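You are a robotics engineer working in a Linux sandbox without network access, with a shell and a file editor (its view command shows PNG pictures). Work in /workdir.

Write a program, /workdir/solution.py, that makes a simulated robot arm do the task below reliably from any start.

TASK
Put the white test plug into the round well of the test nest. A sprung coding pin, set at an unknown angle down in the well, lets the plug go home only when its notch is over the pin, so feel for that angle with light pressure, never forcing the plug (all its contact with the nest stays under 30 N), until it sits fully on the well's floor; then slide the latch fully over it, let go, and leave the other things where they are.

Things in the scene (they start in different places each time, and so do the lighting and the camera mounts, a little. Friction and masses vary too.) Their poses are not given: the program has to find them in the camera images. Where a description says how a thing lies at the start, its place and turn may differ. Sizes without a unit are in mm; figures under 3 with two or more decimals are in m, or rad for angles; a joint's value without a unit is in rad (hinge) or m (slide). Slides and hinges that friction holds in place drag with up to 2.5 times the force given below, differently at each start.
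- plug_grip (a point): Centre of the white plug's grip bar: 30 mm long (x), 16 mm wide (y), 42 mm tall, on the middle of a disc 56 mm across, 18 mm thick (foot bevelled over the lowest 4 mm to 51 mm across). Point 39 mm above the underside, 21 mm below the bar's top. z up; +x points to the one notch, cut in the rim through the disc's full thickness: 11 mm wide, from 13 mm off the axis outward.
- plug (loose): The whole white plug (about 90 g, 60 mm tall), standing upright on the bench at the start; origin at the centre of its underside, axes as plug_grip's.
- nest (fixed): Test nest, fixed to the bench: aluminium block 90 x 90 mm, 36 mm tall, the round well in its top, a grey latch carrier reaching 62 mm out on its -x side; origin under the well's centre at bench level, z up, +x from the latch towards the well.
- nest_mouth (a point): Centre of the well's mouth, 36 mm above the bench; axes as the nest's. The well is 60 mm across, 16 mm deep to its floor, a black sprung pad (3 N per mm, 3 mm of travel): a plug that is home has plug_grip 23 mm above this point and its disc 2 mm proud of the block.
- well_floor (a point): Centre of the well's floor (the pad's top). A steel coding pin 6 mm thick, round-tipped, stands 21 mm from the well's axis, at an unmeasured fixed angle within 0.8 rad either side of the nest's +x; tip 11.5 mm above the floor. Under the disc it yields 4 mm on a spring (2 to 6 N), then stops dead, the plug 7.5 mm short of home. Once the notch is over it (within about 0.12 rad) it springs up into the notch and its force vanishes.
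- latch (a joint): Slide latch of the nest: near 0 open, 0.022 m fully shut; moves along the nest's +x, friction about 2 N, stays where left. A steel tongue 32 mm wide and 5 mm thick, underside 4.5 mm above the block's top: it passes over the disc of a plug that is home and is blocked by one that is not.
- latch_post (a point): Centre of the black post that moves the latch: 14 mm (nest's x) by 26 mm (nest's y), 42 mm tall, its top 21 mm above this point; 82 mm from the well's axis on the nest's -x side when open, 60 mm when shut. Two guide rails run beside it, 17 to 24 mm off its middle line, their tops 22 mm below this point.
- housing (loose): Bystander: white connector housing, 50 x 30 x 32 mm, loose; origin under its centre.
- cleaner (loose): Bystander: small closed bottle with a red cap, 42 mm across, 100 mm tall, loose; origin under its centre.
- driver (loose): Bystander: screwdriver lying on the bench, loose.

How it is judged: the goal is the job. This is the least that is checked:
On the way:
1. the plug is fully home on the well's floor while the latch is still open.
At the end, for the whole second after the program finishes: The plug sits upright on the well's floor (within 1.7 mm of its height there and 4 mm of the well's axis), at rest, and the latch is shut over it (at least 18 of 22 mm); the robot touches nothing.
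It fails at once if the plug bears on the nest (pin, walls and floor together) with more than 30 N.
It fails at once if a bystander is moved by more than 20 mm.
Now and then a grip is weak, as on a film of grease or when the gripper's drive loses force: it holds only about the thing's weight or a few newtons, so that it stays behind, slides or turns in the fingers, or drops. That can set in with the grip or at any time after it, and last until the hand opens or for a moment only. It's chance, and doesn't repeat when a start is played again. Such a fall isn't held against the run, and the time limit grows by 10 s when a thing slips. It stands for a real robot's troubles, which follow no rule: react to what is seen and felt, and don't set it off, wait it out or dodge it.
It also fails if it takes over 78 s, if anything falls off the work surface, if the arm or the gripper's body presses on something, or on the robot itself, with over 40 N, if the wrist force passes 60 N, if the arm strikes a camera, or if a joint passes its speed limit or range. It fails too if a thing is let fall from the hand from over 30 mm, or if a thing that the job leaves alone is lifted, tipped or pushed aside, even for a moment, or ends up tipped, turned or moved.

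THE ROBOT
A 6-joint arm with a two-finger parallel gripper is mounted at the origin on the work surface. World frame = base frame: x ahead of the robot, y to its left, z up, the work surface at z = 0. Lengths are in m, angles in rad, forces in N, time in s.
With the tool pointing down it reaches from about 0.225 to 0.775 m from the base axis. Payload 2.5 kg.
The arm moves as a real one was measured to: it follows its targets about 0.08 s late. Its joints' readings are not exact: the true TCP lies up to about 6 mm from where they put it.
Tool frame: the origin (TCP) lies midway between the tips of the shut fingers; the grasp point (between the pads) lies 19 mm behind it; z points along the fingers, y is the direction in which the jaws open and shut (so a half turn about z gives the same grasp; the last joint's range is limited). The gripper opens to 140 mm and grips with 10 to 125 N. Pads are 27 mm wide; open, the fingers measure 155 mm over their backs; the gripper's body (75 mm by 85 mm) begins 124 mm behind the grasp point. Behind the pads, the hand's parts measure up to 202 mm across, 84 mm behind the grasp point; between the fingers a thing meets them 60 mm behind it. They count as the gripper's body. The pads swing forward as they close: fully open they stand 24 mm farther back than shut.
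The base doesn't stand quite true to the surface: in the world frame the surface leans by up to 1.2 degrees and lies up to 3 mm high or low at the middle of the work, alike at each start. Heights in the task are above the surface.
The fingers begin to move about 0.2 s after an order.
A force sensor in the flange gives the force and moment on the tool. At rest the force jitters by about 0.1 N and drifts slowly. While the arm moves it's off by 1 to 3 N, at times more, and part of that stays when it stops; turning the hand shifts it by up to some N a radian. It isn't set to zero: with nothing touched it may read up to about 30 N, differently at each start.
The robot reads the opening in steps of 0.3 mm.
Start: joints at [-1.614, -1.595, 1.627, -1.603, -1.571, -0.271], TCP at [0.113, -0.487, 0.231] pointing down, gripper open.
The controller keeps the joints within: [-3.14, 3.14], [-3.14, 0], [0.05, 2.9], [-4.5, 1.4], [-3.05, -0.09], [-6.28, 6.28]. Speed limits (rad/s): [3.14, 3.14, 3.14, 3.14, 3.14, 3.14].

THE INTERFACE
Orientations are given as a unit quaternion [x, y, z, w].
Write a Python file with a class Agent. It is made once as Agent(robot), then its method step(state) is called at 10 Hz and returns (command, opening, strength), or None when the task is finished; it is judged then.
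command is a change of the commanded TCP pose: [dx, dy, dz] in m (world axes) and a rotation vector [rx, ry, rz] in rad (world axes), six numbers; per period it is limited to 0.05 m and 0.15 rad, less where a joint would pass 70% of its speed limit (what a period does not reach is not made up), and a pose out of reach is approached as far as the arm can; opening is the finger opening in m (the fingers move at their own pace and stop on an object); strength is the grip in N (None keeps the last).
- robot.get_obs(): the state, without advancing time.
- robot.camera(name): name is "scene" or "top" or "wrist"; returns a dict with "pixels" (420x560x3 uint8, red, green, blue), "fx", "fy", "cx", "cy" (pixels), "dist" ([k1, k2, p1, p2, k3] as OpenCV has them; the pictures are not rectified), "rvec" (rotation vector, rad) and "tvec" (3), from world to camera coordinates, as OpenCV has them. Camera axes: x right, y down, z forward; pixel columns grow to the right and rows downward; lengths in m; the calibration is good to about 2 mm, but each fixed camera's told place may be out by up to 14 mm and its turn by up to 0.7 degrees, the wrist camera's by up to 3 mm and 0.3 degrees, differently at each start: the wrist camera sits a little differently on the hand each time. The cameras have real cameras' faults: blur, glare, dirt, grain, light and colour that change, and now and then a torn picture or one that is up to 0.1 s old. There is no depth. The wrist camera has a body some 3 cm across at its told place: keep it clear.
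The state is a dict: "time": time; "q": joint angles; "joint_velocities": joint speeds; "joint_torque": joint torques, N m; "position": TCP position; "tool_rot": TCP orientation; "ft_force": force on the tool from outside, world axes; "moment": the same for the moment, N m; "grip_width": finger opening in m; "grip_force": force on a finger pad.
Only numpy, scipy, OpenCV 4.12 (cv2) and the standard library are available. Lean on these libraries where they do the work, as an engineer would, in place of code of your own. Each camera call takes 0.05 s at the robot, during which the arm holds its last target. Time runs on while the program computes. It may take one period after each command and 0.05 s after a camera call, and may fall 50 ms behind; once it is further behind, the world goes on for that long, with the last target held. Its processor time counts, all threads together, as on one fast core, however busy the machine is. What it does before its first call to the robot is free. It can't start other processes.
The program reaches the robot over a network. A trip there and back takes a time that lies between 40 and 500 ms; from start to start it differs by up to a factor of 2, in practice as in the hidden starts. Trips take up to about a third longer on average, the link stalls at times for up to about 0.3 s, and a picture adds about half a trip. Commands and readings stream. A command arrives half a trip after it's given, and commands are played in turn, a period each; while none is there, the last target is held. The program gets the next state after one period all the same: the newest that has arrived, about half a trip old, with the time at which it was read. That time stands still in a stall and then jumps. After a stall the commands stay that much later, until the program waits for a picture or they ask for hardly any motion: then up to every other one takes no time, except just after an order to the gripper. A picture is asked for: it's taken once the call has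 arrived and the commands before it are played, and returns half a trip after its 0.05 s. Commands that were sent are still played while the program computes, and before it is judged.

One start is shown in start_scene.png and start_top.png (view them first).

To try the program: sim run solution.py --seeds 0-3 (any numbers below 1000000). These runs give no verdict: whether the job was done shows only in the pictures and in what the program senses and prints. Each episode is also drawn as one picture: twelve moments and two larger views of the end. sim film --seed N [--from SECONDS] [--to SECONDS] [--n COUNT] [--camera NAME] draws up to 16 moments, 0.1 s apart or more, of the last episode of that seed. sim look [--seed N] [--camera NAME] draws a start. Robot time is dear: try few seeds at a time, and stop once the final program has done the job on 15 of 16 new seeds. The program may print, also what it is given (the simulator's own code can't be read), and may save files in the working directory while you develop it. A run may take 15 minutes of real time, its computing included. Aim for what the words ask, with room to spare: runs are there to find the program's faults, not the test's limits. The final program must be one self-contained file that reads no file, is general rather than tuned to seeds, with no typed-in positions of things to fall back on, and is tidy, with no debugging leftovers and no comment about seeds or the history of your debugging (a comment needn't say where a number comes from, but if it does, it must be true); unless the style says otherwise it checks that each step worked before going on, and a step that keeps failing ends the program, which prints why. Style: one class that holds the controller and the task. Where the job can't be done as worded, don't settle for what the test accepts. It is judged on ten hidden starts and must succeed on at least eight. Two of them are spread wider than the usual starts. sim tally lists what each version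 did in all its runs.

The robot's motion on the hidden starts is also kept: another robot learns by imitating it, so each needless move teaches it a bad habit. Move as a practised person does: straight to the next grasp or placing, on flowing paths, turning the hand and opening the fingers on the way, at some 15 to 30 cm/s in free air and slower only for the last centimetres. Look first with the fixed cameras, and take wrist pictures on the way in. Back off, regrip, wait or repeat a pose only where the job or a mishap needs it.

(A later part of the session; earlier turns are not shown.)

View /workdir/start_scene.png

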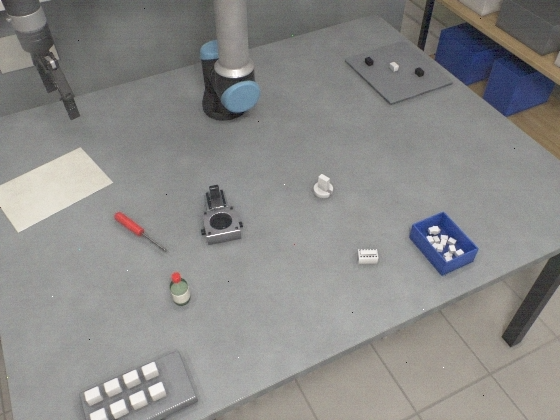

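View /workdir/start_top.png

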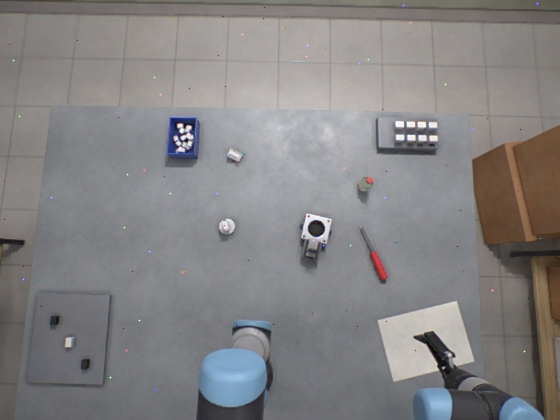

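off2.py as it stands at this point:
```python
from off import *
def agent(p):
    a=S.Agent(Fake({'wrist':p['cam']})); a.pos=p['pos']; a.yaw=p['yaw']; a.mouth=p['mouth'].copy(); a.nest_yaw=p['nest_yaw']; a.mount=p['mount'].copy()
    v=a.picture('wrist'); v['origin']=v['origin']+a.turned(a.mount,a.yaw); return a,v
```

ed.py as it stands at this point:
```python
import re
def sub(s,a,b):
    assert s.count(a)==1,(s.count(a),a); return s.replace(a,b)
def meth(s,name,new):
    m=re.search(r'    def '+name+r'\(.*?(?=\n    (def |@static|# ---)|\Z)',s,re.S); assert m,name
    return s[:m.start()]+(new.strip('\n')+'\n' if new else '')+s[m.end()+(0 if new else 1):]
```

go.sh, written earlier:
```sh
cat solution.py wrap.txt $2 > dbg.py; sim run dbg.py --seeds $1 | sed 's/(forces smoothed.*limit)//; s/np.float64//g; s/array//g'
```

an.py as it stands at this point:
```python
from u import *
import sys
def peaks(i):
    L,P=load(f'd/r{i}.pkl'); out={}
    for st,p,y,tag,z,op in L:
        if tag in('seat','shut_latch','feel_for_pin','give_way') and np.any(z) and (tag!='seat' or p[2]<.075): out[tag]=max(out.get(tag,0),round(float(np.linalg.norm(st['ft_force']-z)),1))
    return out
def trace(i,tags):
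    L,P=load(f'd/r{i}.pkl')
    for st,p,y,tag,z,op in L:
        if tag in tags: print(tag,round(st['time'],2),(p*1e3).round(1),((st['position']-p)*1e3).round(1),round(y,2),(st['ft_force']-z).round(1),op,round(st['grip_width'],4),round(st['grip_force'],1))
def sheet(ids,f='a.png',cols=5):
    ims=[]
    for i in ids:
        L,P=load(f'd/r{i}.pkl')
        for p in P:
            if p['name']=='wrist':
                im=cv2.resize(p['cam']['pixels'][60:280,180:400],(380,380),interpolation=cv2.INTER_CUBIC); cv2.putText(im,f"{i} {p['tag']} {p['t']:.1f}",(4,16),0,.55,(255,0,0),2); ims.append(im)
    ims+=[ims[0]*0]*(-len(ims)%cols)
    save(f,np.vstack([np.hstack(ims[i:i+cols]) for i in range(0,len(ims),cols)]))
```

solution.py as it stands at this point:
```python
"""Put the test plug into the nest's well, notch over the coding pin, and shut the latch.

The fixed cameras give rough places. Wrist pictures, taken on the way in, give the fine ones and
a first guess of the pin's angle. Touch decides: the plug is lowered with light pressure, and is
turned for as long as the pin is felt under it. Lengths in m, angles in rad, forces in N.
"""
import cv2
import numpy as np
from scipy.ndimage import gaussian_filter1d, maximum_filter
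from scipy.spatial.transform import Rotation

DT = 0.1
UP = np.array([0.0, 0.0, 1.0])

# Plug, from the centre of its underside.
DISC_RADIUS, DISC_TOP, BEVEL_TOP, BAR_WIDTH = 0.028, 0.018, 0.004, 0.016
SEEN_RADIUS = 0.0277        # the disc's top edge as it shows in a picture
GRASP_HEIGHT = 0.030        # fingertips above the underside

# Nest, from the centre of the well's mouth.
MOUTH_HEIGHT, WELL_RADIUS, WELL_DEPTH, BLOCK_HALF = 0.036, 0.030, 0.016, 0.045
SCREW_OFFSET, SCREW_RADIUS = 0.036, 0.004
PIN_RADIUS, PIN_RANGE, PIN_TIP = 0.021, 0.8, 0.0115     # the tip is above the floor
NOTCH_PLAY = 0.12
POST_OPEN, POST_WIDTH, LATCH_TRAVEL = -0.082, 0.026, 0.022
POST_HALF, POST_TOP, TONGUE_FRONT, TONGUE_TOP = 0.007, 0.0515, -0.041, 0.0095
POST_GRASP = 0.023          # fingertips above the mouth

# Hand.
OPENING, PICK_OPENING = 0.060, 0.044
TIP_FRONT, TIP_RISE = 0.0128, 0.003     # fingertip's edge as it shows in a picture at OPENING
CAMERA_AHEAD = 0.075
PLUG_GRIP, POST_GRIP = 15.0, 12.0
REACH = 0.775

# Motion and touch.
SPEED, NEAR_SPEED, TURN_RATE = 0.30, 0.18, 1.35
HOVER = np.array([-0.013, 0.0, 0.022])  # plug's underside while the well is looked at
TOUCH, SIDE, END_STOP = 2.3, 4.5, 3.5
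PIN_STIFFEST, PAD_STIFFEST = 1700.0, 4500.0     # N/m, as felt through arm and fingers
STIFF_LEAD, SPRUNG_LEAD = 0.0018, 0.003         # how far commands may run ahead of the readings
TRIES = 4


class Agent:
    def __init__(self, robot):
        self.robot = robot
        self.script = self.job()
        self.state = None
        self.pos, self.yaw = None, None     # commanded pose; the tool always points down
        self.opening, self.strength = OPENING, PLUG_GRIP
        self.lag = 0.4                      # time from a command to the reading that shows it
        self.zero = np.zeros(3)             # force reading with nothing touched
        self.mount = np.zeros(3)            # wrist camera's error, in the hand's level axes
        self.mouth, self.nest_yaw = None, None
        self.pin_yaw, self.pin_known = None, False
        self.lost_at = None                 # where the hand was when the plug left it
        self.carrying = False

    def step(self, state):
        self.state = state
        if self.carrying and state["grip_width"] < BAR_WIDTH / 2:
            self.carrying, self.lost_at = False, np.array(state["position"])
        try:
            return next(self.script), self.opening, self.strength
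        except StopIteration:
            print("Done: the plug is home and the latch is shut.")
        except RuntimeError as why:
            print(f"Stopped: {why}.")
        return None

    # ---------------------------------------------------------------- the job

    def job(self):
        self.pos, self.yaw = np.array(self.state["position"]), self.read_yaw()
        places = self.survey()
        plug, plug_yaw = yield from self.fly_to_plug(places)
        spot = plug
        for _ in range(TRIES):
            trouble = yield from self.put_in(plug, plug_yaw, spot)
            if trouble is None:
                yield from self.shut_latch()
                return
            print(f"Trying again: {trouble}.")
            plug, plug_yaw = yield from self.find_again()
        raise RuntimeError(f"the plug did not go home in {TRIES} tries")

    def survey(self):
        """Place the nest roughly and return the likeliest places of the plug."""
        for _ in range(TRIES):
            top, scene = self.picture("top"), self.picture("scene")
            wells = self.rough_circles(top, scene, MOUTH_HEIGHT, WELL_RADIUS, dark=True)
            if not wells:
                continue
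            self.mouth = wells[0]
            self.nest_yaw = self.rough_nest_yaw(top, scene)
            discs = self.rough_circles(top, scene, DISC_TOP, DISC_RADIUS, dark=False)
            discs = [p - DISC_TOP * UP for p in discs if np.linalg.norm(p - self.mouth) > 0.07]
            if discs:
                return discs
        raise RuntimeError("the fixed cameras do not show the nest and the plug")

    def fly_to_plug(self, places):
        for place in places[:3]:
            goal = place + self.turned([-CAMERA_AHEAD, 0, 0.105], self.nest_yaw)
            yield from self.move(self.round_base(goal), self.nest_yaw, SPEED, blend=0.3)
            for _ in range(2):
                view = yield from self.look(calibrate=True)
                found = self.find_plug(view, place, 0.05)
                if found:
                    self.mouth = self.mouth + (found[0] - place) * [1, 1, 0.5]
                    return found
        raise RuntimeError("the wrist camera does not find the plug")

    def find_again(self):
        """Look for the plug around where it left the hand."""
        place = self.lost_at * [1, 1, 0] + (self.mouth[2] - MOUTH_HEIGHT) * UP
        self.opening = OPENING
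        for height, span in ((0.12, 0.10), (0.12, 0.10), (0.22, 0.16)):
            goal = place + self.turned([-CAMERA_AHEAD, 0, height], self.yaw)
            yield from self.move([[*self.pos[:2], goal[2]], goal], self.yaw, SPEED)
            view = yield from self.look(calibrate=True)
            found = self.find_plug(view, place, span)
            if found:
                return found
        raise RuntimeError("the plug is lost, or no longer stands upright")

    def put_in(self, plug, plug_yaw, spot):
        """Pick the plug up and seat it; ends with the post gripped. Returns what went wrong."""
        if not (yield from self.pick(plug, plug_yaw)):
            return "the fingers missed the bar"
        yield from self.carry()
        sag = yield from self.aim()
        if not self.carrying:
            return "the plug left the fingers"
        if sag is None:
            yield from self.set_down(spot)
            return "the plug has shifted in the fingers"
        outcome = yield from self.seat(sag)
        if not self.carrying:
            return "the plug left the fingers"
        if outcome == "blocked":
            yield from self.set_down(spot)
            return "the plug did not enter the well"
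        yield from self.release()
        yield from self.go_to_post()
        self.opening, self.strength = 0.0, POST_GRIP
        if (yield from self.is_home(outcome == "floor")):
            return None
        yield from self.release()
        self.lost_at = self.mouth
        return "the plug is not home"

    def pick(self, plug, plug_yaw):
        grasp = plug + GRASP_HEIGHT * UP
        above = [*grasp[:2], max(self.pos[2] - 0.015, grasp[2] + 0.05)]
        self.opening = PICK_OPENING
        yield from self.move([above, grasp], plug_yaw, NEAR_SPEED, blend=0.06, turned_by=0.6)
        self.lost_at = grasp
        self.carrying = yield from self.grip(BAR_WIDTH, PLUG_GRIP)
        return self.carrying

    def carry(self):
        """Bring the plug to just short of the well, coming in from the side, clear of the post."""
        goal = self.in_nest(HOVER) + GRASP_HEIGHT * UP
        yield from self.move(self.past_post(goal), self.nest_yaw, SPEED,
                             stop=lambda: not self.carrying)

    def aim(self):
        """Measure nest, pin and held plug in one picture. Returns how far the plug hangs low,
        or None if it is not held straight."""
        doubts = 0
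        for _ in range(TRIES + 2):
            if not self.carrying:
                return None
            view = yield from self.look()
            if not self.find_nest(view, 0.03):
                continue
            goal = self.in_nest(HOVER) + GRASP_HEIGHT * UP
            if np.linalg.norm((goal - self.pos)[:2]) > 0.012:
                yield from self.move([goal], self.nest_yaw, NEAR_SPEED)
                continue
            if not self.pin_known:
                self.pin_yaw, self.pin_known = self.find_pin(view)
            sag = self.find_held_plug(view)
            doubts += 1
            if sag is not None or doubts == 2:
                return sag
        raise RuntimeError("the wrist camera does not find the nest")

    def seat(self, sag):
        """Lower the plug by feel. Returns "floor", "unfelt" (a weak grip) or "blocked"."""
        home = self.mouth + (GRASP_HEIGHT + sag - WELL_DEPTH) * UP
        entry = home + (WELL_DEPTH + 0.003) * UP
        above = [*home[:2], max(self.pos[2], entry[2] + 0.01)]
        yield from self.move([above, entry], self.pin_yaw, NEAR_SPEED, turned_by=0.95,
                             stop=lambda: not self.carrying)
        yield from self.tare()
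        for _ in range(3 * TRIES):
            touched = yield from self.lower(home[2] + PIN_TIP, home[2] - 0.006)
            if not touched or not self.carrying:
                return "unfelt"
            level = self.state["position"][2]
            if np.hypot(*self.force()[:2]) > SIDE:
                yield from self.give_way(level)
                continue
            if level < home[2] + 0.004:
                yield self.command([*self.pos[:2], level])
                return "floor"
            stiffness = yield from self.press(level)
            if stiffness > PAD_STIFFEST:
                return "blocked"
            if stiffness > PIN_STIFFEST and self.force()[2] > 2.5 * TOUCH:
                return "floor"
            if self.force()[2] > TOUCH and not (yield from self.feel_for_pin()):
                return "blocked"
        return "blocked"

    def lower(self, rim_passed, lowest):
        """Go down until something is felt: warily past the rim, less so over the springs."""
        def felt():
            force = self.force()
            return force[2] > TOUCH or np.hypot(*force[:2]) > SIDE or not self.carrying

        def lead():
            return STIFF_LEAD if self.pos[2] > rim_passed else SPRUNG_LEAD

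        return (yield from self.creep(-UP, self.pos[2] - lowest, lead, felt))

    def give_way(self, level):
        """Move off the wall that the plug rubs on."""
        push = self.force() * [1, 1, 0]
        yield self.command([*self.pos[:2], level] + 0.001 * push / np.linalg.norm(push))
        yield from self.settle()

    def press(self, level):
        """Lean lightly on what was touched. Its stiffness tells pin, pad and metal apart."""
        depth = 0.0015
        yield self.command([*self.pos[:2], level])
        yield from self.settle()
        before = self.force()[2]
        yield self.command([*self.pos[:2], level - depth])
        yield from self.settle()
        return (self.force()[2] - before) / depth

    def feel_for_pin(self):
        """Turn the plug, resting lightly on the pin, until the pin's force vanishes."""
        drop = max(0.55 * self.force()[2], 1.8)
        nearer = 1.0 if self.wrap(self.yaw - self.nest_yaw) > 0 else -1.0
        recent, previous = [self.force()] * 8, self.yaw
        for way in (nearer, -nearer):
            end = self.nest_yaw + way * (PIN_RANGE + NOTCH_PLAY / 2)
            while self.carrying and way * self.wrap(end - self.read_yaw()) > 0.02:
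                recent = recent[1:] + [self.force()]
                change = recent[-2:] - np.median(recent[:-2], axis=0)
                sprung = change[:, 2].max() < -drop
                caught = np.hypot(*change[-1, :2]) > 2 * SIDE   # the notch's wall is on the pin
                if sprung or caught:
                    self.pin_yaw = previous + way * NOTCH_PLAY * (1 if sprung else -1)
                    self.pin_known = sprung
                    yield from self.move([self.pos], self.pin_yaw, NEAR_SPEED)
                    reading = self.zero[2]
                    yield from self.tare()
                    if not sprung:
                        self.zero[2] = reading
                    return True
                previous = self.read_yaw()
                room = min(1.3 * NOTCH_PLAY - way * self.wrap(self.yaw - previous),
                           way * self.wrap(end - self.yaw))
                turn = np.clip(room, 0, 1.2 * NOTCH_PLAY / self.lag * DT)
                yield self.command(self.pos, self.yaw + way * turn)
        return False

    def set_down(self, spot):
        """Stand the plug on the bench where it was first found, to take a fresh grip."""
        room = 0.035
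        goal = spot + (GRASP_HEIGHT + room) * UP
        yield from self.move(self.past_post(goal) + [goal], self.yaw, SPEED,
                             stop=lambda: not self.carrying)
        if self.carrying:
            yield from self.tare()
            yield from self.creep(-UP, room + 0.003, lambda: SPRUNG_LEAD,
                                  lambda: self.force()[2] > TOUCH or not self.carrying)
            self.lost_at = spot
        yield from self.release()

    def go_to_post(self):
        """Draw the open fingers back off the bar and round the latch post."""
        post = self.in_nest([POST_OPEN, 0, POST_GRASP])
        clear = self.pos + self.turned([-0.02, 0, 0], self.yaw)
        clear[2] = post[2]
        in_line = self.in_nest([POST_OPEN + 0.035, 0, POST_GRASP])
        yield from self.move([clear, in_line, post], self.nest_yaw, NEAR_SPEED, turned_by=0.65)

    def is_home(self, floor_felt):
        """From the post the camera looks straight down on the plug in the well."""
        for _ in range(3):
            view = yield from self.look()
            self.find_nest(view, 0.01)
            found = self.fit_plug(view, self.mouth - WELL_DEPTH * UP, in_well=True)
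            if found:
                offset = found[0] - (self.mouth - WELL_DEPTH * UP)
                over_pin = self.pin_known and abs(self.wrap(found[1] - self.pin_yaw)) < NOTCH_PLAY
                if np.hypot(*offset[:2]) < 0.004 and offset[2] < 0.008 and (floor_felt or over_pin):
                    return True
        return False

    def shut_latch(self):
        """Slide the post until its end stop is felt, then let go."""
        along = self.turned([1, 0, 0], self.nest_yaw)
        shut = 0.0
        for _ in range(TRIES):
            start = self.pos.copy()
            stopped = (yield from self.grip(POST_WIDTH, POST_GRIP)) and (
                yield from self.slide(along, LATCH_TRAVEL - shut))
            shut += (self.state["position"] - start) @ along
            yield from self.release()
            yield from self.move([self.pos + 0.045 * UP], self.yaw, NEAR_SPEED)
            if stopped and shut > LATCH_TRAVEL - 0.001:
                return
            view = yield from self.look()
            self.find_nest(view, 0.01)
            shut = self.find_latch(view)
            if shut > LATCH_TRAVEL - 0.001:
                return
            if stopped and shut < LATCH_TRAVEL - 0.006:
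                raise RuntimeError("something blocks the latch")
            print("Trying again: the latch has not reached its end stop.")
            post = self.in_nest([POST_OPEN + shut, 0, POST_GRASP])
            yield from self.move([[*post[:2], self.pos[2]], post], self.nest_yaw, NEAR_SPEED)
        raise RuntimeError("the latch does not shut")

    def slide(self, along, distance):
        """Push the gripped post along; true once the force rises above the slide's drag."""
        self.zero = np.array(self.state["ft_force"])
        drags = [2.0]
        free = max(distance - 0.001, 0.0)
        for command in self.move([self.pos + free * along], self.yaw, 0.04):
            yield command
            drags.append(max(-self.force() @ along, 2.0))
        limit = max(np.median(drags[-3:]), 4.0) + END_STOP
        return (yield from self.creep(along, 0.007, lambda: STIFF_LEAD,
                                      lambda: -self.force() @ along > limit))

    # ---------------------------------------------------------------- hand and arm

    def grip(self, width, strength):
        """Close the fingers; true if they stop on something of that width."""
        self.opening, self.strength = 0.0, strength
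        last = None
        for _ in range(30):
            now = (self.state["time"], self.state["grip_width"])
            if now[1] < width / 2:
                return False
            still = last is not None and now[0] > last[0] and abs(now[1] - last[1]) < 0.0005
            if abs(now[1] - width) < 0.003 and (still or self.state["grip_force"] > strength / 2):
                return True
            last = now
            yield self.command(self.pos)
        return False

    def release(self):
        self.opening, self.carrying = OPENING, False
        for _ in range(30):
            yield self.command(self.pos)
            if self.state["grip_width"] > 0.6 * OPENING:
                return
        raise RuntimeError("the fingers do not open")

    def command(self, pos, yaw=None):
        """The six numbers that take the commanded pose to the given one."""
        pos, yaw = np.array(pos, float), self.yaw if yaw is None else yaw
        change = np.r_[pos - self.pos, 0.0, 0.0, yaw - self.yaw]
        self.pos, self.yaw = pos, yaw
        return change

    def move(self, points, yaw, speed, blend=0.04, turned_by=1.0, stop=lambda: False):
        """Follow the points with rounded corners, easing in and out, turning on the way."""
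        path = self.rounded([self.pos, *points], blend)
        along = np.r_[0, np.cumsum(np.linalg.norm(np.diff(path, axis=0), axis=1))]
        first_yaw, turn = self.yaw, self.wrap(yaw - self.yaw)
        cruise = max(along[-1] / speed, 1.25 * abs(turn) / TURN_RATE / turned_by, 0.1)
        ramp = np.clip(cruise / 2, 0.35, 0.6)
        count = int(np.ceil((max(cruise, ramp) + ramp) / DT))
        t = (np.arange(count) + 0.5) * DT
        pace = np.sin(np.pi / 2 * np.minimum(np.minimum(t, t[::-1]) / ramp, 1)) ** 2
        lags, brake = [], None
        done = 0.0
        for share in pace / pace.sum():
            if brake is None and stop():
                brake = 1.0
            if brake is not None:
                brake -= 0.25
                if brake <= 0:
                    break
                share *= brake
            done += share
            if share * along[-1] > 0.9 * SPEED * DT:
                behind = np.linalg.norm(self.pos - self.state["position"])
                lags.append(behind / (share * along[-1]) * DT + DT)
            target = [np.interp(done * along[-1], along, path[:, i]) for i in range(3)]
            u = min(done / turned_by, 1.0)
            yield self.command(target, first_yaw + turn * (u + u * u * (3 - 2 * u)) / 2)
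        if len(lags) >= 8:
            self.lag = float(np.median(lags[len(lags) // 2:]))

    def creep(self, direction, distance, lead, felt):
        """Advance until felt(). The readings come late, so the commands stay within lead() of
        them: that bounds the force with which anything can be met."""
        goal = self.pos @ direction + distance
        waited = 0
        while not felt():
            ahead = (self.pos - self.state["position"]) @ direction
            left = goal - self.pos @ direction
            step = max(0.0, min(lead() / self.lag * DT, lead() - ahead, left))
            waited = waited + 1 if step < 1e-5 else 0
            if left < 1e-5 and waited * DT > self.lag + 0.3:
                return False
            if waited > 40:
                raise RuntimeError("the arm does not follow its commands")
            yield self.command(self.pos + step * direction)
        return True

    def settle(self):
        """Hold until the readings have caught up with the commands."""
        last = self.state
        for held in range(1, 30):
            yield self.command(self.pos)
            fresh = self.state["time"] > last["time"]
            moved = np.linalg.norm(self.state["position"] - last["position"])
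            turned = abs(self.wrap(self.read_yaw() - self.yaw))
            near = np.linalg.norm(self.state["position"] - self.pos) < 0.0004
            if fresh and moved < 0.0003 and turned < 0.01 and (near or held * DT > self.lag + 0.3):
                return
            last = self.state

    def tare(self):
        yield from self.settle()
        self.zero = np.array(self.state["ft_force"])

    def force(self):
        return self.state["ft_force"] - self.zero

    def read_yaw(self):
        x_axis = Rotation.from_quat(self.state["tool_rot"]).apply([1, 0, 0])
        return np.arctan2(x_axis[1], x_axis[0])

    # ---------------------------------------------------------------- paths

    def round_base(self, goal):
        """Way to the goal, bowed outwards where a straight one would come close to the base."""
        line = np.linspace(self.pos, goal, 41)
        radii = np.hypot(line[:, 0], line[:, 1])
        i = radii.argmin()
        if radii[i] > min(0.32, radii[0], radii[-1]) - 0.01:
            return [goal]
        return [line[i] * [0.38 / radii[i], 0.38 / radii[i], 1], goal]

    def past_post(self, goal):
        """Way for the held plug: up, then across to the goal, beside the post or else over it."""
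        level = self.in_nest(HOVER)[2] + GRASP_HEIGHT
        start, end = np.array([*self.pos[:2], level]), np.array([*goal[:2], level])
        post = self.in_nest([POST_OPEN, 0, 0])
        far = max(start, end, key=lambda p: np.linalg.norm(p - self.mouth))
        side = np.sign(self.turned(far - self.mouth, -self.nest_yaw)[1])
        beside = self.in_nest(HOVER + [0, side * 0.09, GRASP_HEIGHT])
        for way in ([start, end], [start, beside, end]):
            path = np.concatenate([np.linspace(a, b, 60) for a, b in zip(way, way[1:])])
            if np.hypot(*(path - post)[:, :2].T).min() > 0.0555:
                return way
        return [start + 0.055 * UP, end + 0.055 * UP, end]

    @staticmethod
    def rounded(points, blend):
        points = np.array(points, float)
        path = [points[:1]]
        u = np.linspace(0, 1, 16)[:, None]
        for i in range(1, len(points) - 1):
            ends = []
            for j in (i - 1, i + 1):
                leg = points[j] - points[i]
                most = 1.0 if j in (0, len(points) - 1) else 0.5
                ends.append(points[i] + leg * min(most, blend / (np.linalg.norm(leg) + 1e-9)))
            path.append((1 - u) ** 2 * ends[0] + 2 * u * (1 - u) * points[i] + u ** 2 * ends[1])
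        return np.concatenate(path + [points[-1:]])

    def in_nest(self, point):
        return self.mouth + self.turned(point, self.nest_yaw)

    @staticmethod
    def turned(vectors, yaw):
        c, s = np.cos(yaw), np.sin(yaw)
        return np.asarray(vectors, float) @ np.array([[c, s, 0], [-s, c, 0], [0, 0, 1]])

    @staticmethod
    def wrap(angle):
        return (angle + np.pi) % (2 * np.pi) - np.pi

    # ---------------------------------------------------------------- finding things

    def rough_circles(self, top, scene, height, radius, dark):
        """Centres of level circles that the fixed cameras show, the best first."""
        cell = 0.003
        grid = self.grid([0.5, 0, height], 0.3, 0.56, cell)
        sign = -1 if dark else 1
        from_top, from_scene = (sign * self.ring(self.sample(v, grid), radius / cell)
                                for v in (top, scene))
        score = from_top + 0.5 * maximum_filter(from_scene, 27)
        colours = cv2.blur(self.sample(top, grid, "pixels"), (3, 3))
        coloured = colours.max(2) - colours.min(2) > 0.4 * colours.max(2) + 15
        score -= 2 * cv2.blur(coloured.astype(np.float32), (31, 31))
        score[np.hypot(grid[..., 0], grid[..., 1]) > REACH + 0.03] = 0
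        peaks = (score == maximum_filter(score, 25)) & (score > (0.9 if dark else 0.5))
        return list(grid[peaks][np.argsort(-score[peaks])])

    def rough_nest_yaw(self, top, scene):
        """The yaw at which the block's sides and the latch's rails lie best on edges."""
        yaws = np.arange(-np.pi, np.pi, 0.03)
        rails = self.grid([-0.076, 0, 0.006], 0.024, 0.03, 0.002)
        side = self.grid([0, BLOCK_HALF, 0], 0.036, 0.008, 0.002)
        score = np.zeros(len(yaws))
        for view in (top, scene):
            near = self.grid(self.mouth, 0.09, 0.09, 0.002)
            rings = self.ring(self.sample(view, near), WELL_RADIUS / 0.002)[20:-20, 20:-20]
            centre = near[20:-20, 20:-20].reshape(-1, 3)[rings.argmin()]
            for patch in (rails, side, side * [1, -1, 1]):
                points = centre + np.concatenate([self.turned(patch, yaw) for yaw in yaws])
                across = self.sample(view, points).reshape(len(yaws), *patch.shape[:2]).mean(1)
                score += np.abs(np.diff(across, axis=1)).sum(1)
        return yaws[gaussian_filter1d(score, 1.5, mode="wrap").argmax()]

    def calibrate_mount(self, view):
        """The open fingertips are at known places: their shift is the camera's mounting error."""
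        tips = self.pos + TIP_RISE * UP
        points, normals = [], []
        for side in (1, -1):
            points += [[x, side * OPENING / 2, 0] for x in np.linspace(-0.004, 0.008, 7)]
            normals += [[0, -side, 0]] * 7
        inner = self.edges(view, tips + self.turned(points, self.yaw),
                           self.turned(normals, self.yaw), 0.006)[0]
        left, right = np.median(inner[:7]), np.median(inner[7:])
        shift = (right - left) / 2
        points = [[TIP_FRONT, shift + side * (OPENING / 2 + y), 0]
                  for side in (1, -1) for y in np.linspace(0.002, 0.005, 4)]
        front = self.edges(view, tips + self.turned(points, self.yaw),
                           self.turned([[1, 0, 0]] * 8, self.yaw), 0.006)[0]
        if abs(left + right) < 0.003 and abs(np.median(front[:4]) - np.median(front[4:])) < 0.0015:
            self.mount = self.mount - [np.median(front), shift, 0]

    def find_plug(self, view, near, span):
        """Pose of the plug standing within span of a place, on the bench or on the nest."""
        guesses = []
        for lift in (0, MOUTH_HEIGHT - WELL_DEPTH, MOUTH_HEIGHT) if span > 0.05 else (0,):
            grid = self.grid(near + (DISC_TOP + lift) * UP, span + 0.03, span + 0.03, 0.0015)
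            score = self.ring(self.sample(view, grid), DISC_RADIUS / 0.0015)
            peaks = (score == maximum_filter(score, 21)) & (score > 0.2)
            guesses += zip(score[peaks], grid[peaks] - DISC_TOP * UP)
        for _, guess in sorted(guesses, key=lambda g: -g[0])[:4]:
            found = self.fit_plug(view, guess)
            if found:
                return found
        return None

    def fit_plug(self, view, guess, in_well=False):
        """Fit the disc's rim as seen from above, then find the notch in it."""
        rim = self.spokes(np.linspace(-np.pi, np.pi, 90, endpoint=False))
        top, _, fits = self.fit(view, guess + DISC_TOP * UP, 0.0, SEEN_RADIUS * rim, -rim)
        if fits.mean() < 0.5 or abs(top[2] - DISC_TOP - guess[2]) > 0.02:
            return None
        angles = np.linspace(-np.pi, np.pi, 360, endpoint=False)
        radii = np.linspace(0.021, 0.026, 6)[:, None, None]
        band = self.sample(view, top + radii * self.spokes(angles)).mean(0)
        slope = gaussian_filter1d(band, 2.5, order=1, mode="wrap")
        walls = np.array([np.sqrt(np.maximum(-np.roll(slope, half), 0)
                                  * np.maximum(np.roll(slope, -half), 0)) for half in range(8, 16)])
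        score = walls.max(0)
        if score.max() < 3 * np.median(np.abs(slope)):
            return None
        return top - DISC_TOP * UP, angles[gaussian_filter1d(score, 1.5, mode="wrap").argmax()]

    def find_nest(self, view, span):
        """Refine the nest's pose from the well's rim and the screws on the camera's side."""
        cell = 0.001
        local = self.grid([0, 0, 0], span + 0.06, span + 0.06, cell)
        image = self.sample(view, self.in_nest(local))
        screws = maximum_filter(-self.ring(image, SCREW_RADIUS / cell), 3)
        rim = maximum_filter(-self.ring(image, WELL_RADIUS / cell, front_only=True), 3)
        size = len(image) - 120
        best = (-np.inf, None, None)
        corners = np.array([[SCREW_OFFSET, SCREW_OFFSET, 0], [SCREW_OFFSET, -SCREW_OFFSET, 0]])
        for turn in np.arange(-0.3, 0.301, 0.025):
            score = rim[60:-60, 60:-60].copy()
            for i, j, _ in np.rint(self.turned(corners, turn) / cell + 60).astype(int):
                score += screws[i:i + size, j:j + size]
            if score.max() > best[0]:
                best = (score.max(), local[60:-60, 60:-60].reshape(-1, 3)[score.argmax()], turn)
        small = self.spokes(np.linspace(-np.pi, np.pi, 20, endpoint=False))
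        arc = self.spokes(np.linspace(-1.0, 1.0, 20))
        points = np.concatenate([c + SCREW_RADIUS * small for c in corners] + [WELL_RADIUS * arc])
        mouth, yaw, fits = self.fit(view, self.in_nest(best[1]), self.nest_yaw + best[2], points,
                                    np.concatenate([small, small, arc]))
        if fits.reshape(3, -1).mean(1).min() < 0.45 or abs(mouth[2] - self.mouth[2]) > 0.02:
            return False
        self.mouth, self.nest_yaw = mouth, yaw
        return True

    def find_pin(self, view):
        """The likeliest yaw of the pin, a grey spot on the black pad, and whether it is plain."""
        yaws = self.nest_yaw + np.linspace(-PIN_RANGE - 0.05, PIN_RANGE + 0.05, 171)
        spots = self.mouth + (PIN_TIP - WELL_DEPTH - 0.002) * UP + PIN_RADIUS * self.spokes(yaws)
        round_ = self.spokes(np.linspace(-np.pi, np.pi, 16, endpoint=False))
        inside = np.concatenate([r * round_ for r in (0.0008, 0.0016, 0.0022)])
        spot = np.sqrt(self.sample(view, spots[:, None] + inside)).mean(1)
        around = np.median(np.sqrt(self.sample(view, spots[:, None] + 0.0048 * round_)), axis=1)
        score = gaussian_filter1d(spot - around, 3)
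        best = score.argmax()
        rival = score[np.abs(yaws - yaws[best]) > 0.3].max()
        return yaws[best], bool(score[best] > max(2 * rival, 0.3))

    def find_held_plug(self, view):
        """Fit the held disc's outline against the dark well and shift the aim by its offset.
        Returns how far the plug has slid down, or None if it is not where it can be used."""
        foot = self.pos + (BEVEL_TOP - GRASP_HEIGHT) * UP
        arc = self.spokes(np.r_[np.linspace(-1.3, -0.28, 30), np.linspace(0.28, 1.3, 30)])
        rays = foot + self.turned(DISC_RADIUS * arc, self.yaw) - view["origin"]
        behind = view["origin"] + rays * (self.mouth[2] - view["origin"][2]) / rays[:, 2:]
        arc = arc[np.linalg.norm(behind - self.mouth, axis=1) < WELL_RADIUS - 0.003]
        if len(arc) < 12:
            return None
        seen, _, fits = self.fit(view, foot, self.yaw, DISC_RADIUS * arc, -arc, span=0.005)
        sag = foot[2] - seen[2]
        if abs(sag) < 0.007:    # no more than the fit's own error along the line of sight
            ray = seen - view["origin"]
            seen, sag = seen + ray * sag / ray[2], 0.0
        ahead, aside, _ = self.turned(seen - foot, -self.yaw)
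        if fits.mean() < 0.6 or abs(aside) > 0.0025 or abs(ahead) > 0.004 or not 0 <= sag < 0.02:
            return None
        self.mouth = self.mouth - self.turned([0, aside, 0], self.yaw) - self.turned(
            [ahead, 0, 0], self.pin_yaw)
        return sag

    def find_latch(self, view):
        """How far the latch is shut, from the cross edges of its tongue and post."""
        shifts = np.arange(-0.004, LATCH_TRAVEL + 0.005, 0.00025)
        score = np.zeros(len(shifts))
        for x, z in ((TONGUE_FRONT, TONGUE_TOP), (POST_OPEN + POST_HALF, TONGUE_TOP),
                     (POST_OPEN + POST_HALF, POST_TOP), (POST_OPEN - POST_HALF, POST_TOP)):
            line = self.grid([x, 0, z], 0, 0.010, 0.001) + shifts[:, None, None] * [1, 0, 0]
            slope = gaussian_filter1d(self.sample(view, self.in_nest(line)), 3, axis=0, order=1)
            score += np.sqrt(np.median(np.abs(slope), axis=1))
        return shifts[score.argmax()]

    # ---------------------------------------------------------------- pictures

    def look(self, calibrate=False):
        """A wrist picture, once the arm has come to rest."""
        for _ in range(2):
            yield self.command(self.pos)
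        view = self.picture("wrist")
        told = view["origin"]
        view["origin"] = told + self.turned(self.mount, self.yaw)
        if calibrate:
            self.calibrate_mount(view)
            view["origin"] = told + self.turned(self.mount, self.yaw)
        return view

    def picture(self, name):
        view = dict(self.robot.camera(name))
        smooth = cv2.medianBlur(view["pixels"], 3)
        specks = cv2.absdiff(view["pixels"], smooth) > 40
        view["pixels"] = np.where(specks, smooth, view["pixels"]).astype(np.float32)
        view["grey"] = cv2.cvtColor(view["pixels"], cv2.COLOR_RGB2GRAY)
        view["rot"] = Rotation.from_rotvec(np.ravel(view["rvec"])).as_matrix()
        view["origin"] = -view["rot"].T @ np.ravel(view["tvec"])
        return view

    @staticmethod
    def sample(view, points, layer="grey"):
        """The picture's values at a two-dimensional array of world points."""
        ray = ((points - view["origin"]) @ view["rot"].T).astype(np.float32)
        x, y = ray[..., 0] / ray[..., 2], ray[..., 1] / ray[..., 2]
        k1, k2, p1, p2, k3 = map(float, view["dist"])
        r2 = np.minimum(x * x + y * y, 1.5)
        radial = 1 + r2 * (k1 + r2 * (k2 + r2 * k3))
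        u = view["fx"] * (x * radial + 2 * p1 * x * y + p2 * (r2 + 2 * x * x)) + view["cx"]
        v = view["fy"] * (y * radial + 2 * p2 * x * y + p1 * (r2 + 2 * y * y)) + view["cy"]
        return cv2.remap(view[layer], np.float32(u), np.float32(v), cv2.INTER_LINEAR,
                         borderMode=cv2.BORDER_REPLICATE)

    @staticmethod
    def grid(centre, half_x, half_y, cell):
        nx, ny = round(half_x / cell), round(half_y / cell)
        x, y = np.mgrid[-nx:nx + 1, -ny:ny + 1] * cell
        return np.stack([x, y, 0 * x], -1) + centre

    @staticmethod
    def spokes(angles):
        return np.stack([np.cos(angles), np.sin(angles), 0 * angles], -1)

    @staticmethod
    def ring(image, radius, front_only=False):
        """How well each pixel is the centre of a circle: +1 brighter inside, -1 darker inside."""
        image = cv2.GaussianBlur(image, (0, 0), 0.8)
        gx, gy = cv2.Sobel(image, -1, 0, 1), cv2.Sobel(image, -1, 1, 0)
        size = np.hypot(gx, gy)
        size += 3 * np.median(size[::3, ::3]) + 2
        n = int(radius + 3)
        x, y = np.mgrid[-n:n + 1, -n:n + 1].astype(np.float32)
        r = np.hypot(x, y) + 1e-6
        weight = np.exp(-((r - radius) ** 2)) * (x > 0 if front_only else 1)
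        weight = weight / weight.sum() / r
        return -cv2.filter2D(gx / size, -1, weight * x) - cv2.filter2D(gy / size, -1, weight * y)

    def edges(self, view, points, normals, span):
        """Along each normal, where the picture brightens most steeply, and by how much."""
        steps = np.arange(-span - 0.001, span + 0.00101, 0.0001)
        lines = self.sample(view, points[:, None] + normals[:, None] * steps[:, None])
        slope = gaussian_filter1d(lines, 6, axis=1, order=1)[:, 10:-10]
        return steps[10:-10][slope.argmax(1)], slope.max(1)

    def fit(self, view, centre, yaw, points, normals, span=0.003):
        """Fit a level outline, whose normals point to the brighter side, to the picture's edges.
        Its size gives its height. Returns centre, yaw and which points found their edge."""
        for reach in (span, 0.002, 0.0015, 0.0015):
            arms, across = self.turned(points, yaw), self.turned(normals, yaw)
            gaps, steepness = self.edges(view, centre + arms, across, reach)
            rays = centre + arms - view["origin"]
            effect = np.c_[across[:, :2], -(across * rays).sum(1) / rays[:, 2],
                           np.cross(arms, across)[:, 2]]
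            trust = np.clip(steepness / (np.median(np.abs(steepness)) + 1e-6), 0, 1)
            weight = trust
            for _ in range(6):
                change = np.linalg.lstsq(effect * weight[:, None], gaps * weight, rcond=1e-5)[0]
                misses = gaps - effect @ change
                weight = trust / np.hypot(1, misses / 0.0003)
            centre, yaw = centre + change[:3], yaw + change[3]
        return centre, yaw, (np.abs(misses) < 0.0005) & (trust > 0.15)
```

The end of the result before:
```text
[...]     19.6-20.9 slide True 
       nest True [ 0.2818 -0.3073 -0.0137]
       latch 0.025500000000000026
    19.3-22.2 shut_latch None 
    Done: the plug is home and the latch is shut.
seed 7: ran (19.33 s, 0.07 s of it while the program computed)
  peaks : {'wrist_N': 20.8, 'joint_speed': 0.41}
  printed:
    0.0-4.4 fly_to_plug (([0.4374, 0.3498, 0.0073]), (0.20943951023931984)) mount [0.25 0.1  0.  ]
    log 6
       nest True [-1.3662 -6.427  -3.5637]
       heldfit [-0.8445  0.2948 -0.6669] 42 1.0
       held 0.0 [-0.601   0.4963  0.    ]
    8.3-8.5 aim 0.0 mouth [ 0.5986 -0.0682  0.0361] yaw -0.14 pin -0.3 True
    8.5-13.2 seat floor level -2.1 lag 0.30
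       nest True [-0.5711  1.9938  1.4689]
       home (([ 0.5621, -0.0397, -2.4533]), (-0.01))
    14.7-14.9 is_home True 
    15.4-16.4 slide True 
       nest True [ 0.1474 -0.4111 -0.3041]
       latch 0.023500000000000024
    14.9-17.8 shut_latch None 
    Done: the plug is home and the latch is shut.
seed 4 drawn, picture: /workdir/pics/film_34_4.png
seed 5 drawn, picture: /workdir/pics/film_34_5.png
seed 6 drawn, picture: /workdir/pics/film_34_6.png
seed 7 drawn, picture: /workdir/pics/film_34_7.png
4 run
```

```bash
cd /workdir; cat > t3.py <<'E'
from off2 import *
ims=[];ims2=[]
for i in range(8):
  for p in load(f'd/r{i}.pkl')[1]:
    if p['name']!='wrist': continue
    if p['tag']=='fly_to_plug':
        a,v=agent(p); g=a.sample(v,a.pos+.003*S.UP+a.turned(a.grid([.005,0,0],.018,.045,.0002),a.yaw))[::-1,::-1]; ims.append(cv2.normalize(g,None,0,255,cv2.NORM_MINMAX))
        e=a.edges
        def E(*x): r=e(*x); print(i,(r[0]*1e3).round(1)); return r
        a.edges=E; a.calibrate_mount(v)
    if p['tag'] in('is_home','shut_latch'):
        a,v=agent(p); a.find_nest(v,.01); g=a.sample(v,a.in_nest(a.grid([-.05,0,.0095],.06,.0375,.00025)))[::-1,::-1]; g=cv2.normalize(g,None,0,255,cv2.NORM_MINMAX)
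        for x in range(-10,-110,-10): g[int((10-x)*4),:15]=255; cv2.putText(g,str(x),(16,int((10-x)*4)+4),0,.4,255)
        ims2.append(g)
A=np.vstack([np.hstack(ims[:4]),np.hstack(ims[4:])]); ims2+=[ims2[0]*0]*(12-len(ims2)); B=np.vstack([np.hstack(ims2[:6]),np.hstack(ims2[6:])])
save('a.png',np.vstack([A,B[:,:A.shape[1]]]).astype(np.uint8))
E
python3 t3.py
```

View /workdir/a.png

```text
0 [ 1.3  1.3  1.3  1.3  1.2  1.2  1.2 -1.5 -1.6 -1.6 -1.7 -1.8 -2.  -2. ]
0 [-1.6 -1.6 -1.6 -1.6 -1.8 -1.8 -1.9 -1.9]
1 [ 0.4  0.5  0.4  0.4  0.3  0.1  0.2 -1.2 -1.2 -1.2 -1.2 -1.2 -1.2 -1.4]
1 [-0.1 -0.1 -0.1 -0.1  0.   0.   0.   0. ]
2 [-1.5 -1.5 -1.5 -1.5 -1.6 -1.6 -1.8  1.   1.1  1.   1.1  1.   0.9  0.7]
2 [-1.  -1.  -1.  -1.  -0.8 -0.8 -0.7 -0.7]
3 [ 1.2  1.2  1.2  1.1  1.   1.   1.  -1.7 -1.7 -1.8 -1.7 -1.8 -1.8 -2. ]
3 [-1.7 -1.6 -1.6 -1.6 -1.3 -1.2 -1.2 -1.2]
4 [ 1.4  1.4  1.4  1.5  1.4  1.5  1.5 -1.5 -1.5 -1.5 -1.5 -1.6 -1.6 -1.6]
4 [3. 3. 3. 3. 3. 3. 3. 3.]
5 [-2.7 -2.3 -2.2 -1.2 -0.1 -0.1  0.5 -2.3 -2.6 -2.5 -2.6 -2.6 -2.7 -2.4]
5 [-0.8 -0.9 -0.8 -0.9 -0.7 -0.7 -0.9 -0.8]
6 [-0.1 -0.1 -0.2 -0.1 -0.2 -0.3 -0.3 -0.4 -0.4 -0.4 -0.5 -0.5 -0.4 -0.4]
6 [-0.4 -0.5 -0.5 -0.5 -0.1 -0.1 -0.1 -0.1]
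7 [-4.4 -4.  -3.3 -2.6 -1.7 -1.  -1.  -0.8 -0.8 -0.7 -0.7 -0.7 -0.8 -0.8]
7 [1.3 1.3 1.3 1.3 1.8 1.6 1.6 1.6]
```

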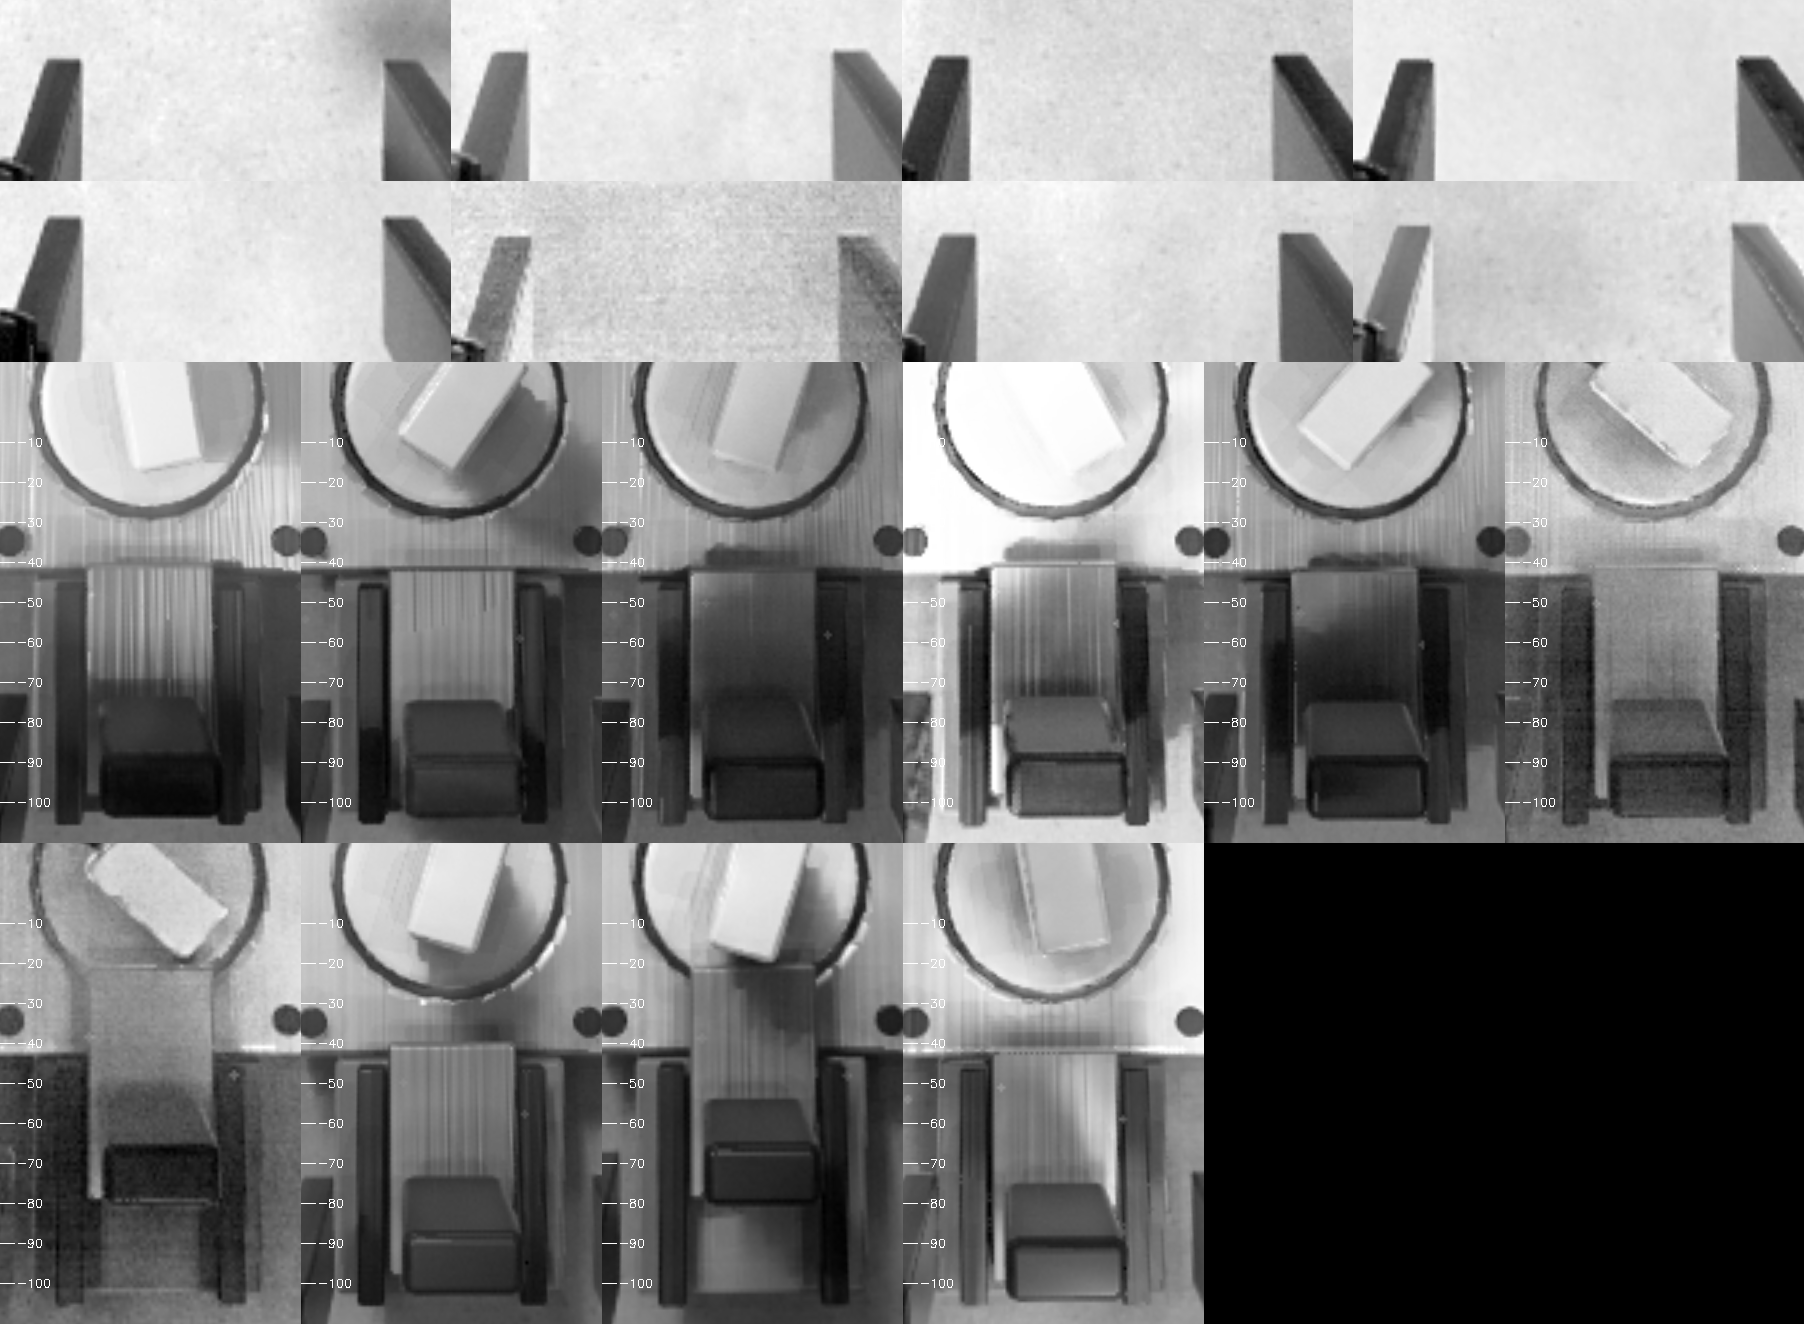

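```bash
cd /workdir; python3 - <<'E'
from ed import *
s=open('solution.py').read()
s=sub(s,"0.007, 0.0515, -0.041, 0.0095","0.007, 0.047, -0.0425, 0.0095")
s=meth(s,'calibrate_mount','''
    def calibrate_mount(self, view):
        """The open fingertips are at known places: their shift is the camera's mounting error."""
        def shifts(points, normal):
            normals = self.turned([normal] * len(points), self.yaw)
            points = self.pos + TIP_RISE * UP + self.turned(points, self.yaw)
            return self.edges(view, points, normals, 0.006)[0]

        inner_edge = [[x, -OPENING / 2, 0] for x in np.linspace(-0.002, 0.008, 9)]
        aside = np.median(shifts(inner_edge, [0, 1, 0]))
        left, right = (
            np.median(shifts([[TIP_FRONT, aside + side * (OPENING / 2 + y), 0]
                              for y in np.linspace(0.002, 0.005, 5)], [1, 0, 0]))
            for side in (1, -1))
        if abs(left - right) < 0.0015:
            self.mount = self.mount - [(left + right) / 2, aside, 0]
''')
s=sub(s,"        self.mouth, self.nest_yaw = None, None\n","        self.hang = np.zeros(3)             # plug's underside from the TCP, in the same axes\n        self.mouth, self.nest_yaw = None, None\n")
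s=sub(s,"        sag = yield from self.aim()","        straight = yield from self.aim()")
s=sub(s,"        if sag is None:\n","        if not straight:\n")
s=sub(s,"self.seat(sag)","self.seat()")
s=sub(s,"def seat(self, sag)","def seat(self)")
s=sub(s,"self.mouth + (GRASP_HEIGHT + sag - WELL_DEPTH) * UP","self.mouth - WELL_DEPTH * UP - self.turned(self.hang, self.pin_yaw)")
s=sub(s,'''picture. Returns how far the plug hangs low,
        or None if it is not held straight."""''','''picture; true if the plug is held straight."""''')
s=sub(s,'''                return None
            view = yield from self.look()''','''                return False
            view = yield from self.look()''')
s=sub(s,'''            sag = self.find_held_plug(view)
            doubts += 1
            if sag is not None or doubts == 2:
                return sag
''','''            if self.find_held_plug(view):
                return True
            doubts += 1
            if doubts == 2:
                return False
''')
s=sub(s,'''dark well and shift the aim by its offset.
        Returns how far the plug has slid down, or None if it is not where it can be used."""''','''dark well; true if it hangs fit for use."""''')
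s=sub(s,"        if len(arc) < 12:\n            return None","        if len(arc) < 12:\n            return False")
s=sub(s,'''            return None
        self.mouth = self.mouth - self.turned([0, aside, 0], self.yaw) - self.turned(
            [ahead, 0, 0], self.pin_yaw)
        return sag
''','''            return False
        self.hang = np.array([ahead, 0, -GRASP_HEIGHT - sag])
        # The pads centre the bar, so any sideways offset is the camera's.
        self.mount = self.mount - [0, aside, 0]
        self.mouth = self.mouth - self.turned([0, aside, 0], self.yaw)
        return True
''')
s=sub(s,"yield from self.move([self.pos], self.pin_yaw, NEAR_SPEED)","yield from self.move([self.pivoted(self.pin_yaw)], self.pin_yaw, NEAR_SPEED)")
s=sub(s,'''                turn = np.clip(room, 0, 1.2 * NOTCH_PLAY / self.lag * DT)
                yield self.command(self.pos, self.yaw + way * turn)
        return False
''','''                yaw = self.yaw + way * np.clip(room, 0, 1.2 * NOTCH_PLAY / self.lag * DT)
                yield self.command(self.pivoted(yaw), yaw)
        return False

    def pivoted(self, yaw):
        """Where the TCP goes when the held plug is turned about its own axis."""
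        return self.pos + self.turned(self.hang, self.yaw) - self.turned(self.hang, yaw)
''')
s=sub(s,"            if stopped and shut > LATCH_TRAVEL - 0.001:","            if stopped and shut > LATCH_TRAVEL - 0.0045:")
s=sub(s,"free = max(distance - 0.001, 0.0)","free = max(distance - 0.003, 0.0)")
s=sub(s,"self.creep(along, 0.007,","self.creep(along, 0.008,")
open('solution.py','w').write(s)
E
python3 -c "
from off2 import *
for i in range(8):
  for p in load(f'd/r{i}.pkl')[1]:
    if p['tag'] in ('is_home','shut_latch'): a,v=agent(p); a.find_nest(v,.01); print(i,p['tag'],round(a.find_latch(v)*1e3,1))
    if p['tag']=='fly_to_plug' and p['name']=='wrist': a,v=agent(p); a.calibrate_mount(v); print(i,a.mount*1e3)
log,pics=load('d/p2.pkl')
for i in (10,11,12):
    a,v=agent(dict(cam=pics[i][0],pos=pics[i][2],yaw=-.27,mouth=np.array([.506,-.108,.037]),nest_yaw=-.27,mount=np.zeros(3))); print(a.find_nest(v,.01),a.find_latch(v))
"
cat > blind.txt <<'E'

_fp=Base.find_pin
def _blind(s,v):
    y,k=_fp(s,v); print('   true pin',round(y-s.nest_yaw,2)); s.true=y
    r=y-s.nest_yaw
    return s.nest_yaw+(r-np.sign(r)*(.25 if s.mouth[0]>.6 else .9)),False
Agent.find_pin=_blind
E
sh go.sh 8-11 blind.txt
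```

```text
0 [1.75 1.7  0.  ]
0 is_home 1.8
1 [0.05 1.2  0.  ]
1 is_home 1.5
2 [ 0.85 -1.    0.  ]
2 is_home 1.0
3 [1.4 1.8 0. ]
3 is_home 1.8
4 [-3.   1.6  0. ]
4 is_home 0.5
5 [0.8 2.6 0. ]
5 is_home 1.3
5 shut_latch 10.0
6 [0.3 0.4 0. ]
6 is_home 2.3
6 shut_latch 21.8
7 [-1.45  0.7   0.  ]
7 is_home 0.8
True 0.0020000000000000052
True 0.021250000000000022
True 0.021750000000000023
seed 8: ran (18.21 s, 0.06 s of it while the program computed)
  peaks : {'wrist_N': 21.56, 'joint_speed': 0.38}
  printed:
    0.0-3.8 fly_to_plug (([0.4808, 0.2128, 0.0068]), (0.017453292519943542)) mount [0.5 0.3 0. ]
    log 8
       nest True [ 1.4585 -2.7198 -3.4024]
       true pin 0.58
       heldfit [ -2.5893   0.6022 -12.471 ] 41 0.73
       held True [0.     0.6022 0.    ]
    7.6-7.8 aim True mouth [ 0.5994 -0.1205  0.036 ] yaw 0.19 pin -0.32 False
    7.8-11.9 seat floor level 10.9 lag 0.28
       nest True [-0.609   0.6686  0.5374]
       home (([ 0.9928, -0.6118,  4.7231]), (-0.08))
    13.3-13.5 is_home True 
    13.9-15.7 slide True 
    13.5-16.8 shut_latch None 
    Done: the plug is home and the latch is shut.
seed 9: ran (24.26 s, 0.07 s of it while the program computed)
  peaks : {'wrist_N': 26.08, 'joint_speed': 0.38}
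  printed:
    0.0-4.3 fly_to_plug (([0.6159, 0.2748, 0.0044]), (0.1919862177193763)) mount [-0.55  2.5   0.  ]
    log 10
       nest True [ 2.0274 -6.522  -1.9427]
       true pin 0.36
       heldfit [0.3263 0.9824 5.5413] 42 0.98
       held True [0.     0.6556 0.    ]
    8.5-8.7 aim True mouth [ 0.5131 -0.1913  0.0363] yaw 0.19 pin -0.54 False
    11.8-12.8 press 1082.7276754011616 
    12.8-16.9 feel_for_pin True 
    8.7-18.1 seat floor level -1.5 lag 0.31
       nest True [-0.8703  0.9351  1.5053]
       home (([ 0.941 ,  0.2471, -2.1263]), (-0.0))
    19.5-19.7 is_home True 
    20.1-21.6 slide True 
    19.7-22.8 shut_latch None 
    Done: the plug is home and the latch is shut.
seed 10: ran (26.3 s, 0.07 s of it while the program computed)
  peaks : {'wrist_N': 21.37, 'joint_speed': 0.43}
  printed:
    0.0-4.1 fly_to_plug (([0.4891, 0.2774, 0.0045]), (0.5585053606381853)) mount [ 0.7 -1.5  0. ]
    log 9
       nest True [ 2.5063 -9.6191 -7.3246]
       true pin 0.03
       heldfit [-1.0773  0.3247  2.0229] 37 0.97
       held True [0.     0.2344 0.    ]
    9.3-9.5 aim True mouth [ 0.6595 -0.2545  0.0309] yaw -0.19 pin -0.22 False
    12.6-14.0 press 1177.743916005016 
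    14.0-18.4 feel_for_pin True 
    9.5-19.8 seat floor level -1.0 lag 0.33
       nest True [-0.1521  1.0334  0.9743]
       home (([ 0.6512,  0.3002, -1.088 ]), (0.01))
    21.2-21.4 is_home True 
    21.8-23.8 slide True 
    21.4-24.9 shut_latch None 
    Done: the plug is home and the latch is shut.
seed 11: ran (33.99 s, 0.07 s of it while the program computed)
  peaks : {'wrist_N': 34.75, 'joint_speed': 0.44}
  printed:
    0.0-3.9 fly_to_plug (([0.3911, 0.2243, 0.0057]), (0.5759586531581289)) mount [1.75 2.   0.  ]
    log 11
       nest True [ 0.5666 -8.5353 -6.4122]
       true pin -0.58
       heldfit [ 5.7839  4.0853 39.285 ] 39 0.67
       held False [0. 0. 0.]
       nest True [0.0284 0.0094 0.1655]
       true pin -0.58
       heldfit [ 5.7604  4.1185 38.964 ] 39 0.67
       held False [0. 0. 0.]
    9.1-9.6 aim False mouth [ 0.6557 -0.1952  0.0326] yaw -0.27 pin -0.33 False
    9.6-16.9 set_down None 
    Trying again: the plug has shifted in the fingers.
    16.9-18.0 find_again (([0.3914, 0.2271, 0.0058]), (-0.29670597283903577)) 
       nest True [-0.2546 -0.1683 -0.3461]
       true pin -0.58
       heldfit [-0.2501  0.0972 -1.378 ] 43 0.98
       held True [0.     0.1785 0.    ]
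    22.4-22.5 aim True mouth [ 0.6554 -0.1956  0.0323] yaw -0.26 pin -0.33 False
    25.2-26.0 press 1390.3752768989896 
    26.0-27.2 feel_for_pin True 
    22.5-28.2 seat floor level -2.4 lag 0.27
       nest True [0.0919 1.3275 1.0174]
       home (([ 1.0188, -1.5302, -1.5849]), (-0.01))
    29.8-30.0 is_home True 
    30.3-31.5 slide True 
    30.0-32.6 shut_latch None 
    Done: the plug is home and the latch is shut.
seed 8 drawn, picture: /workdir/pics/film_38_8.png
seed 9 drawn, picture: /workdir/pics/film_38_9.png
seed 10 drawn, picture: /workdir/pics/film_38_10.png
seed 11 drawn, picture: /workdir/pics/film_38_11.png
4 run
```

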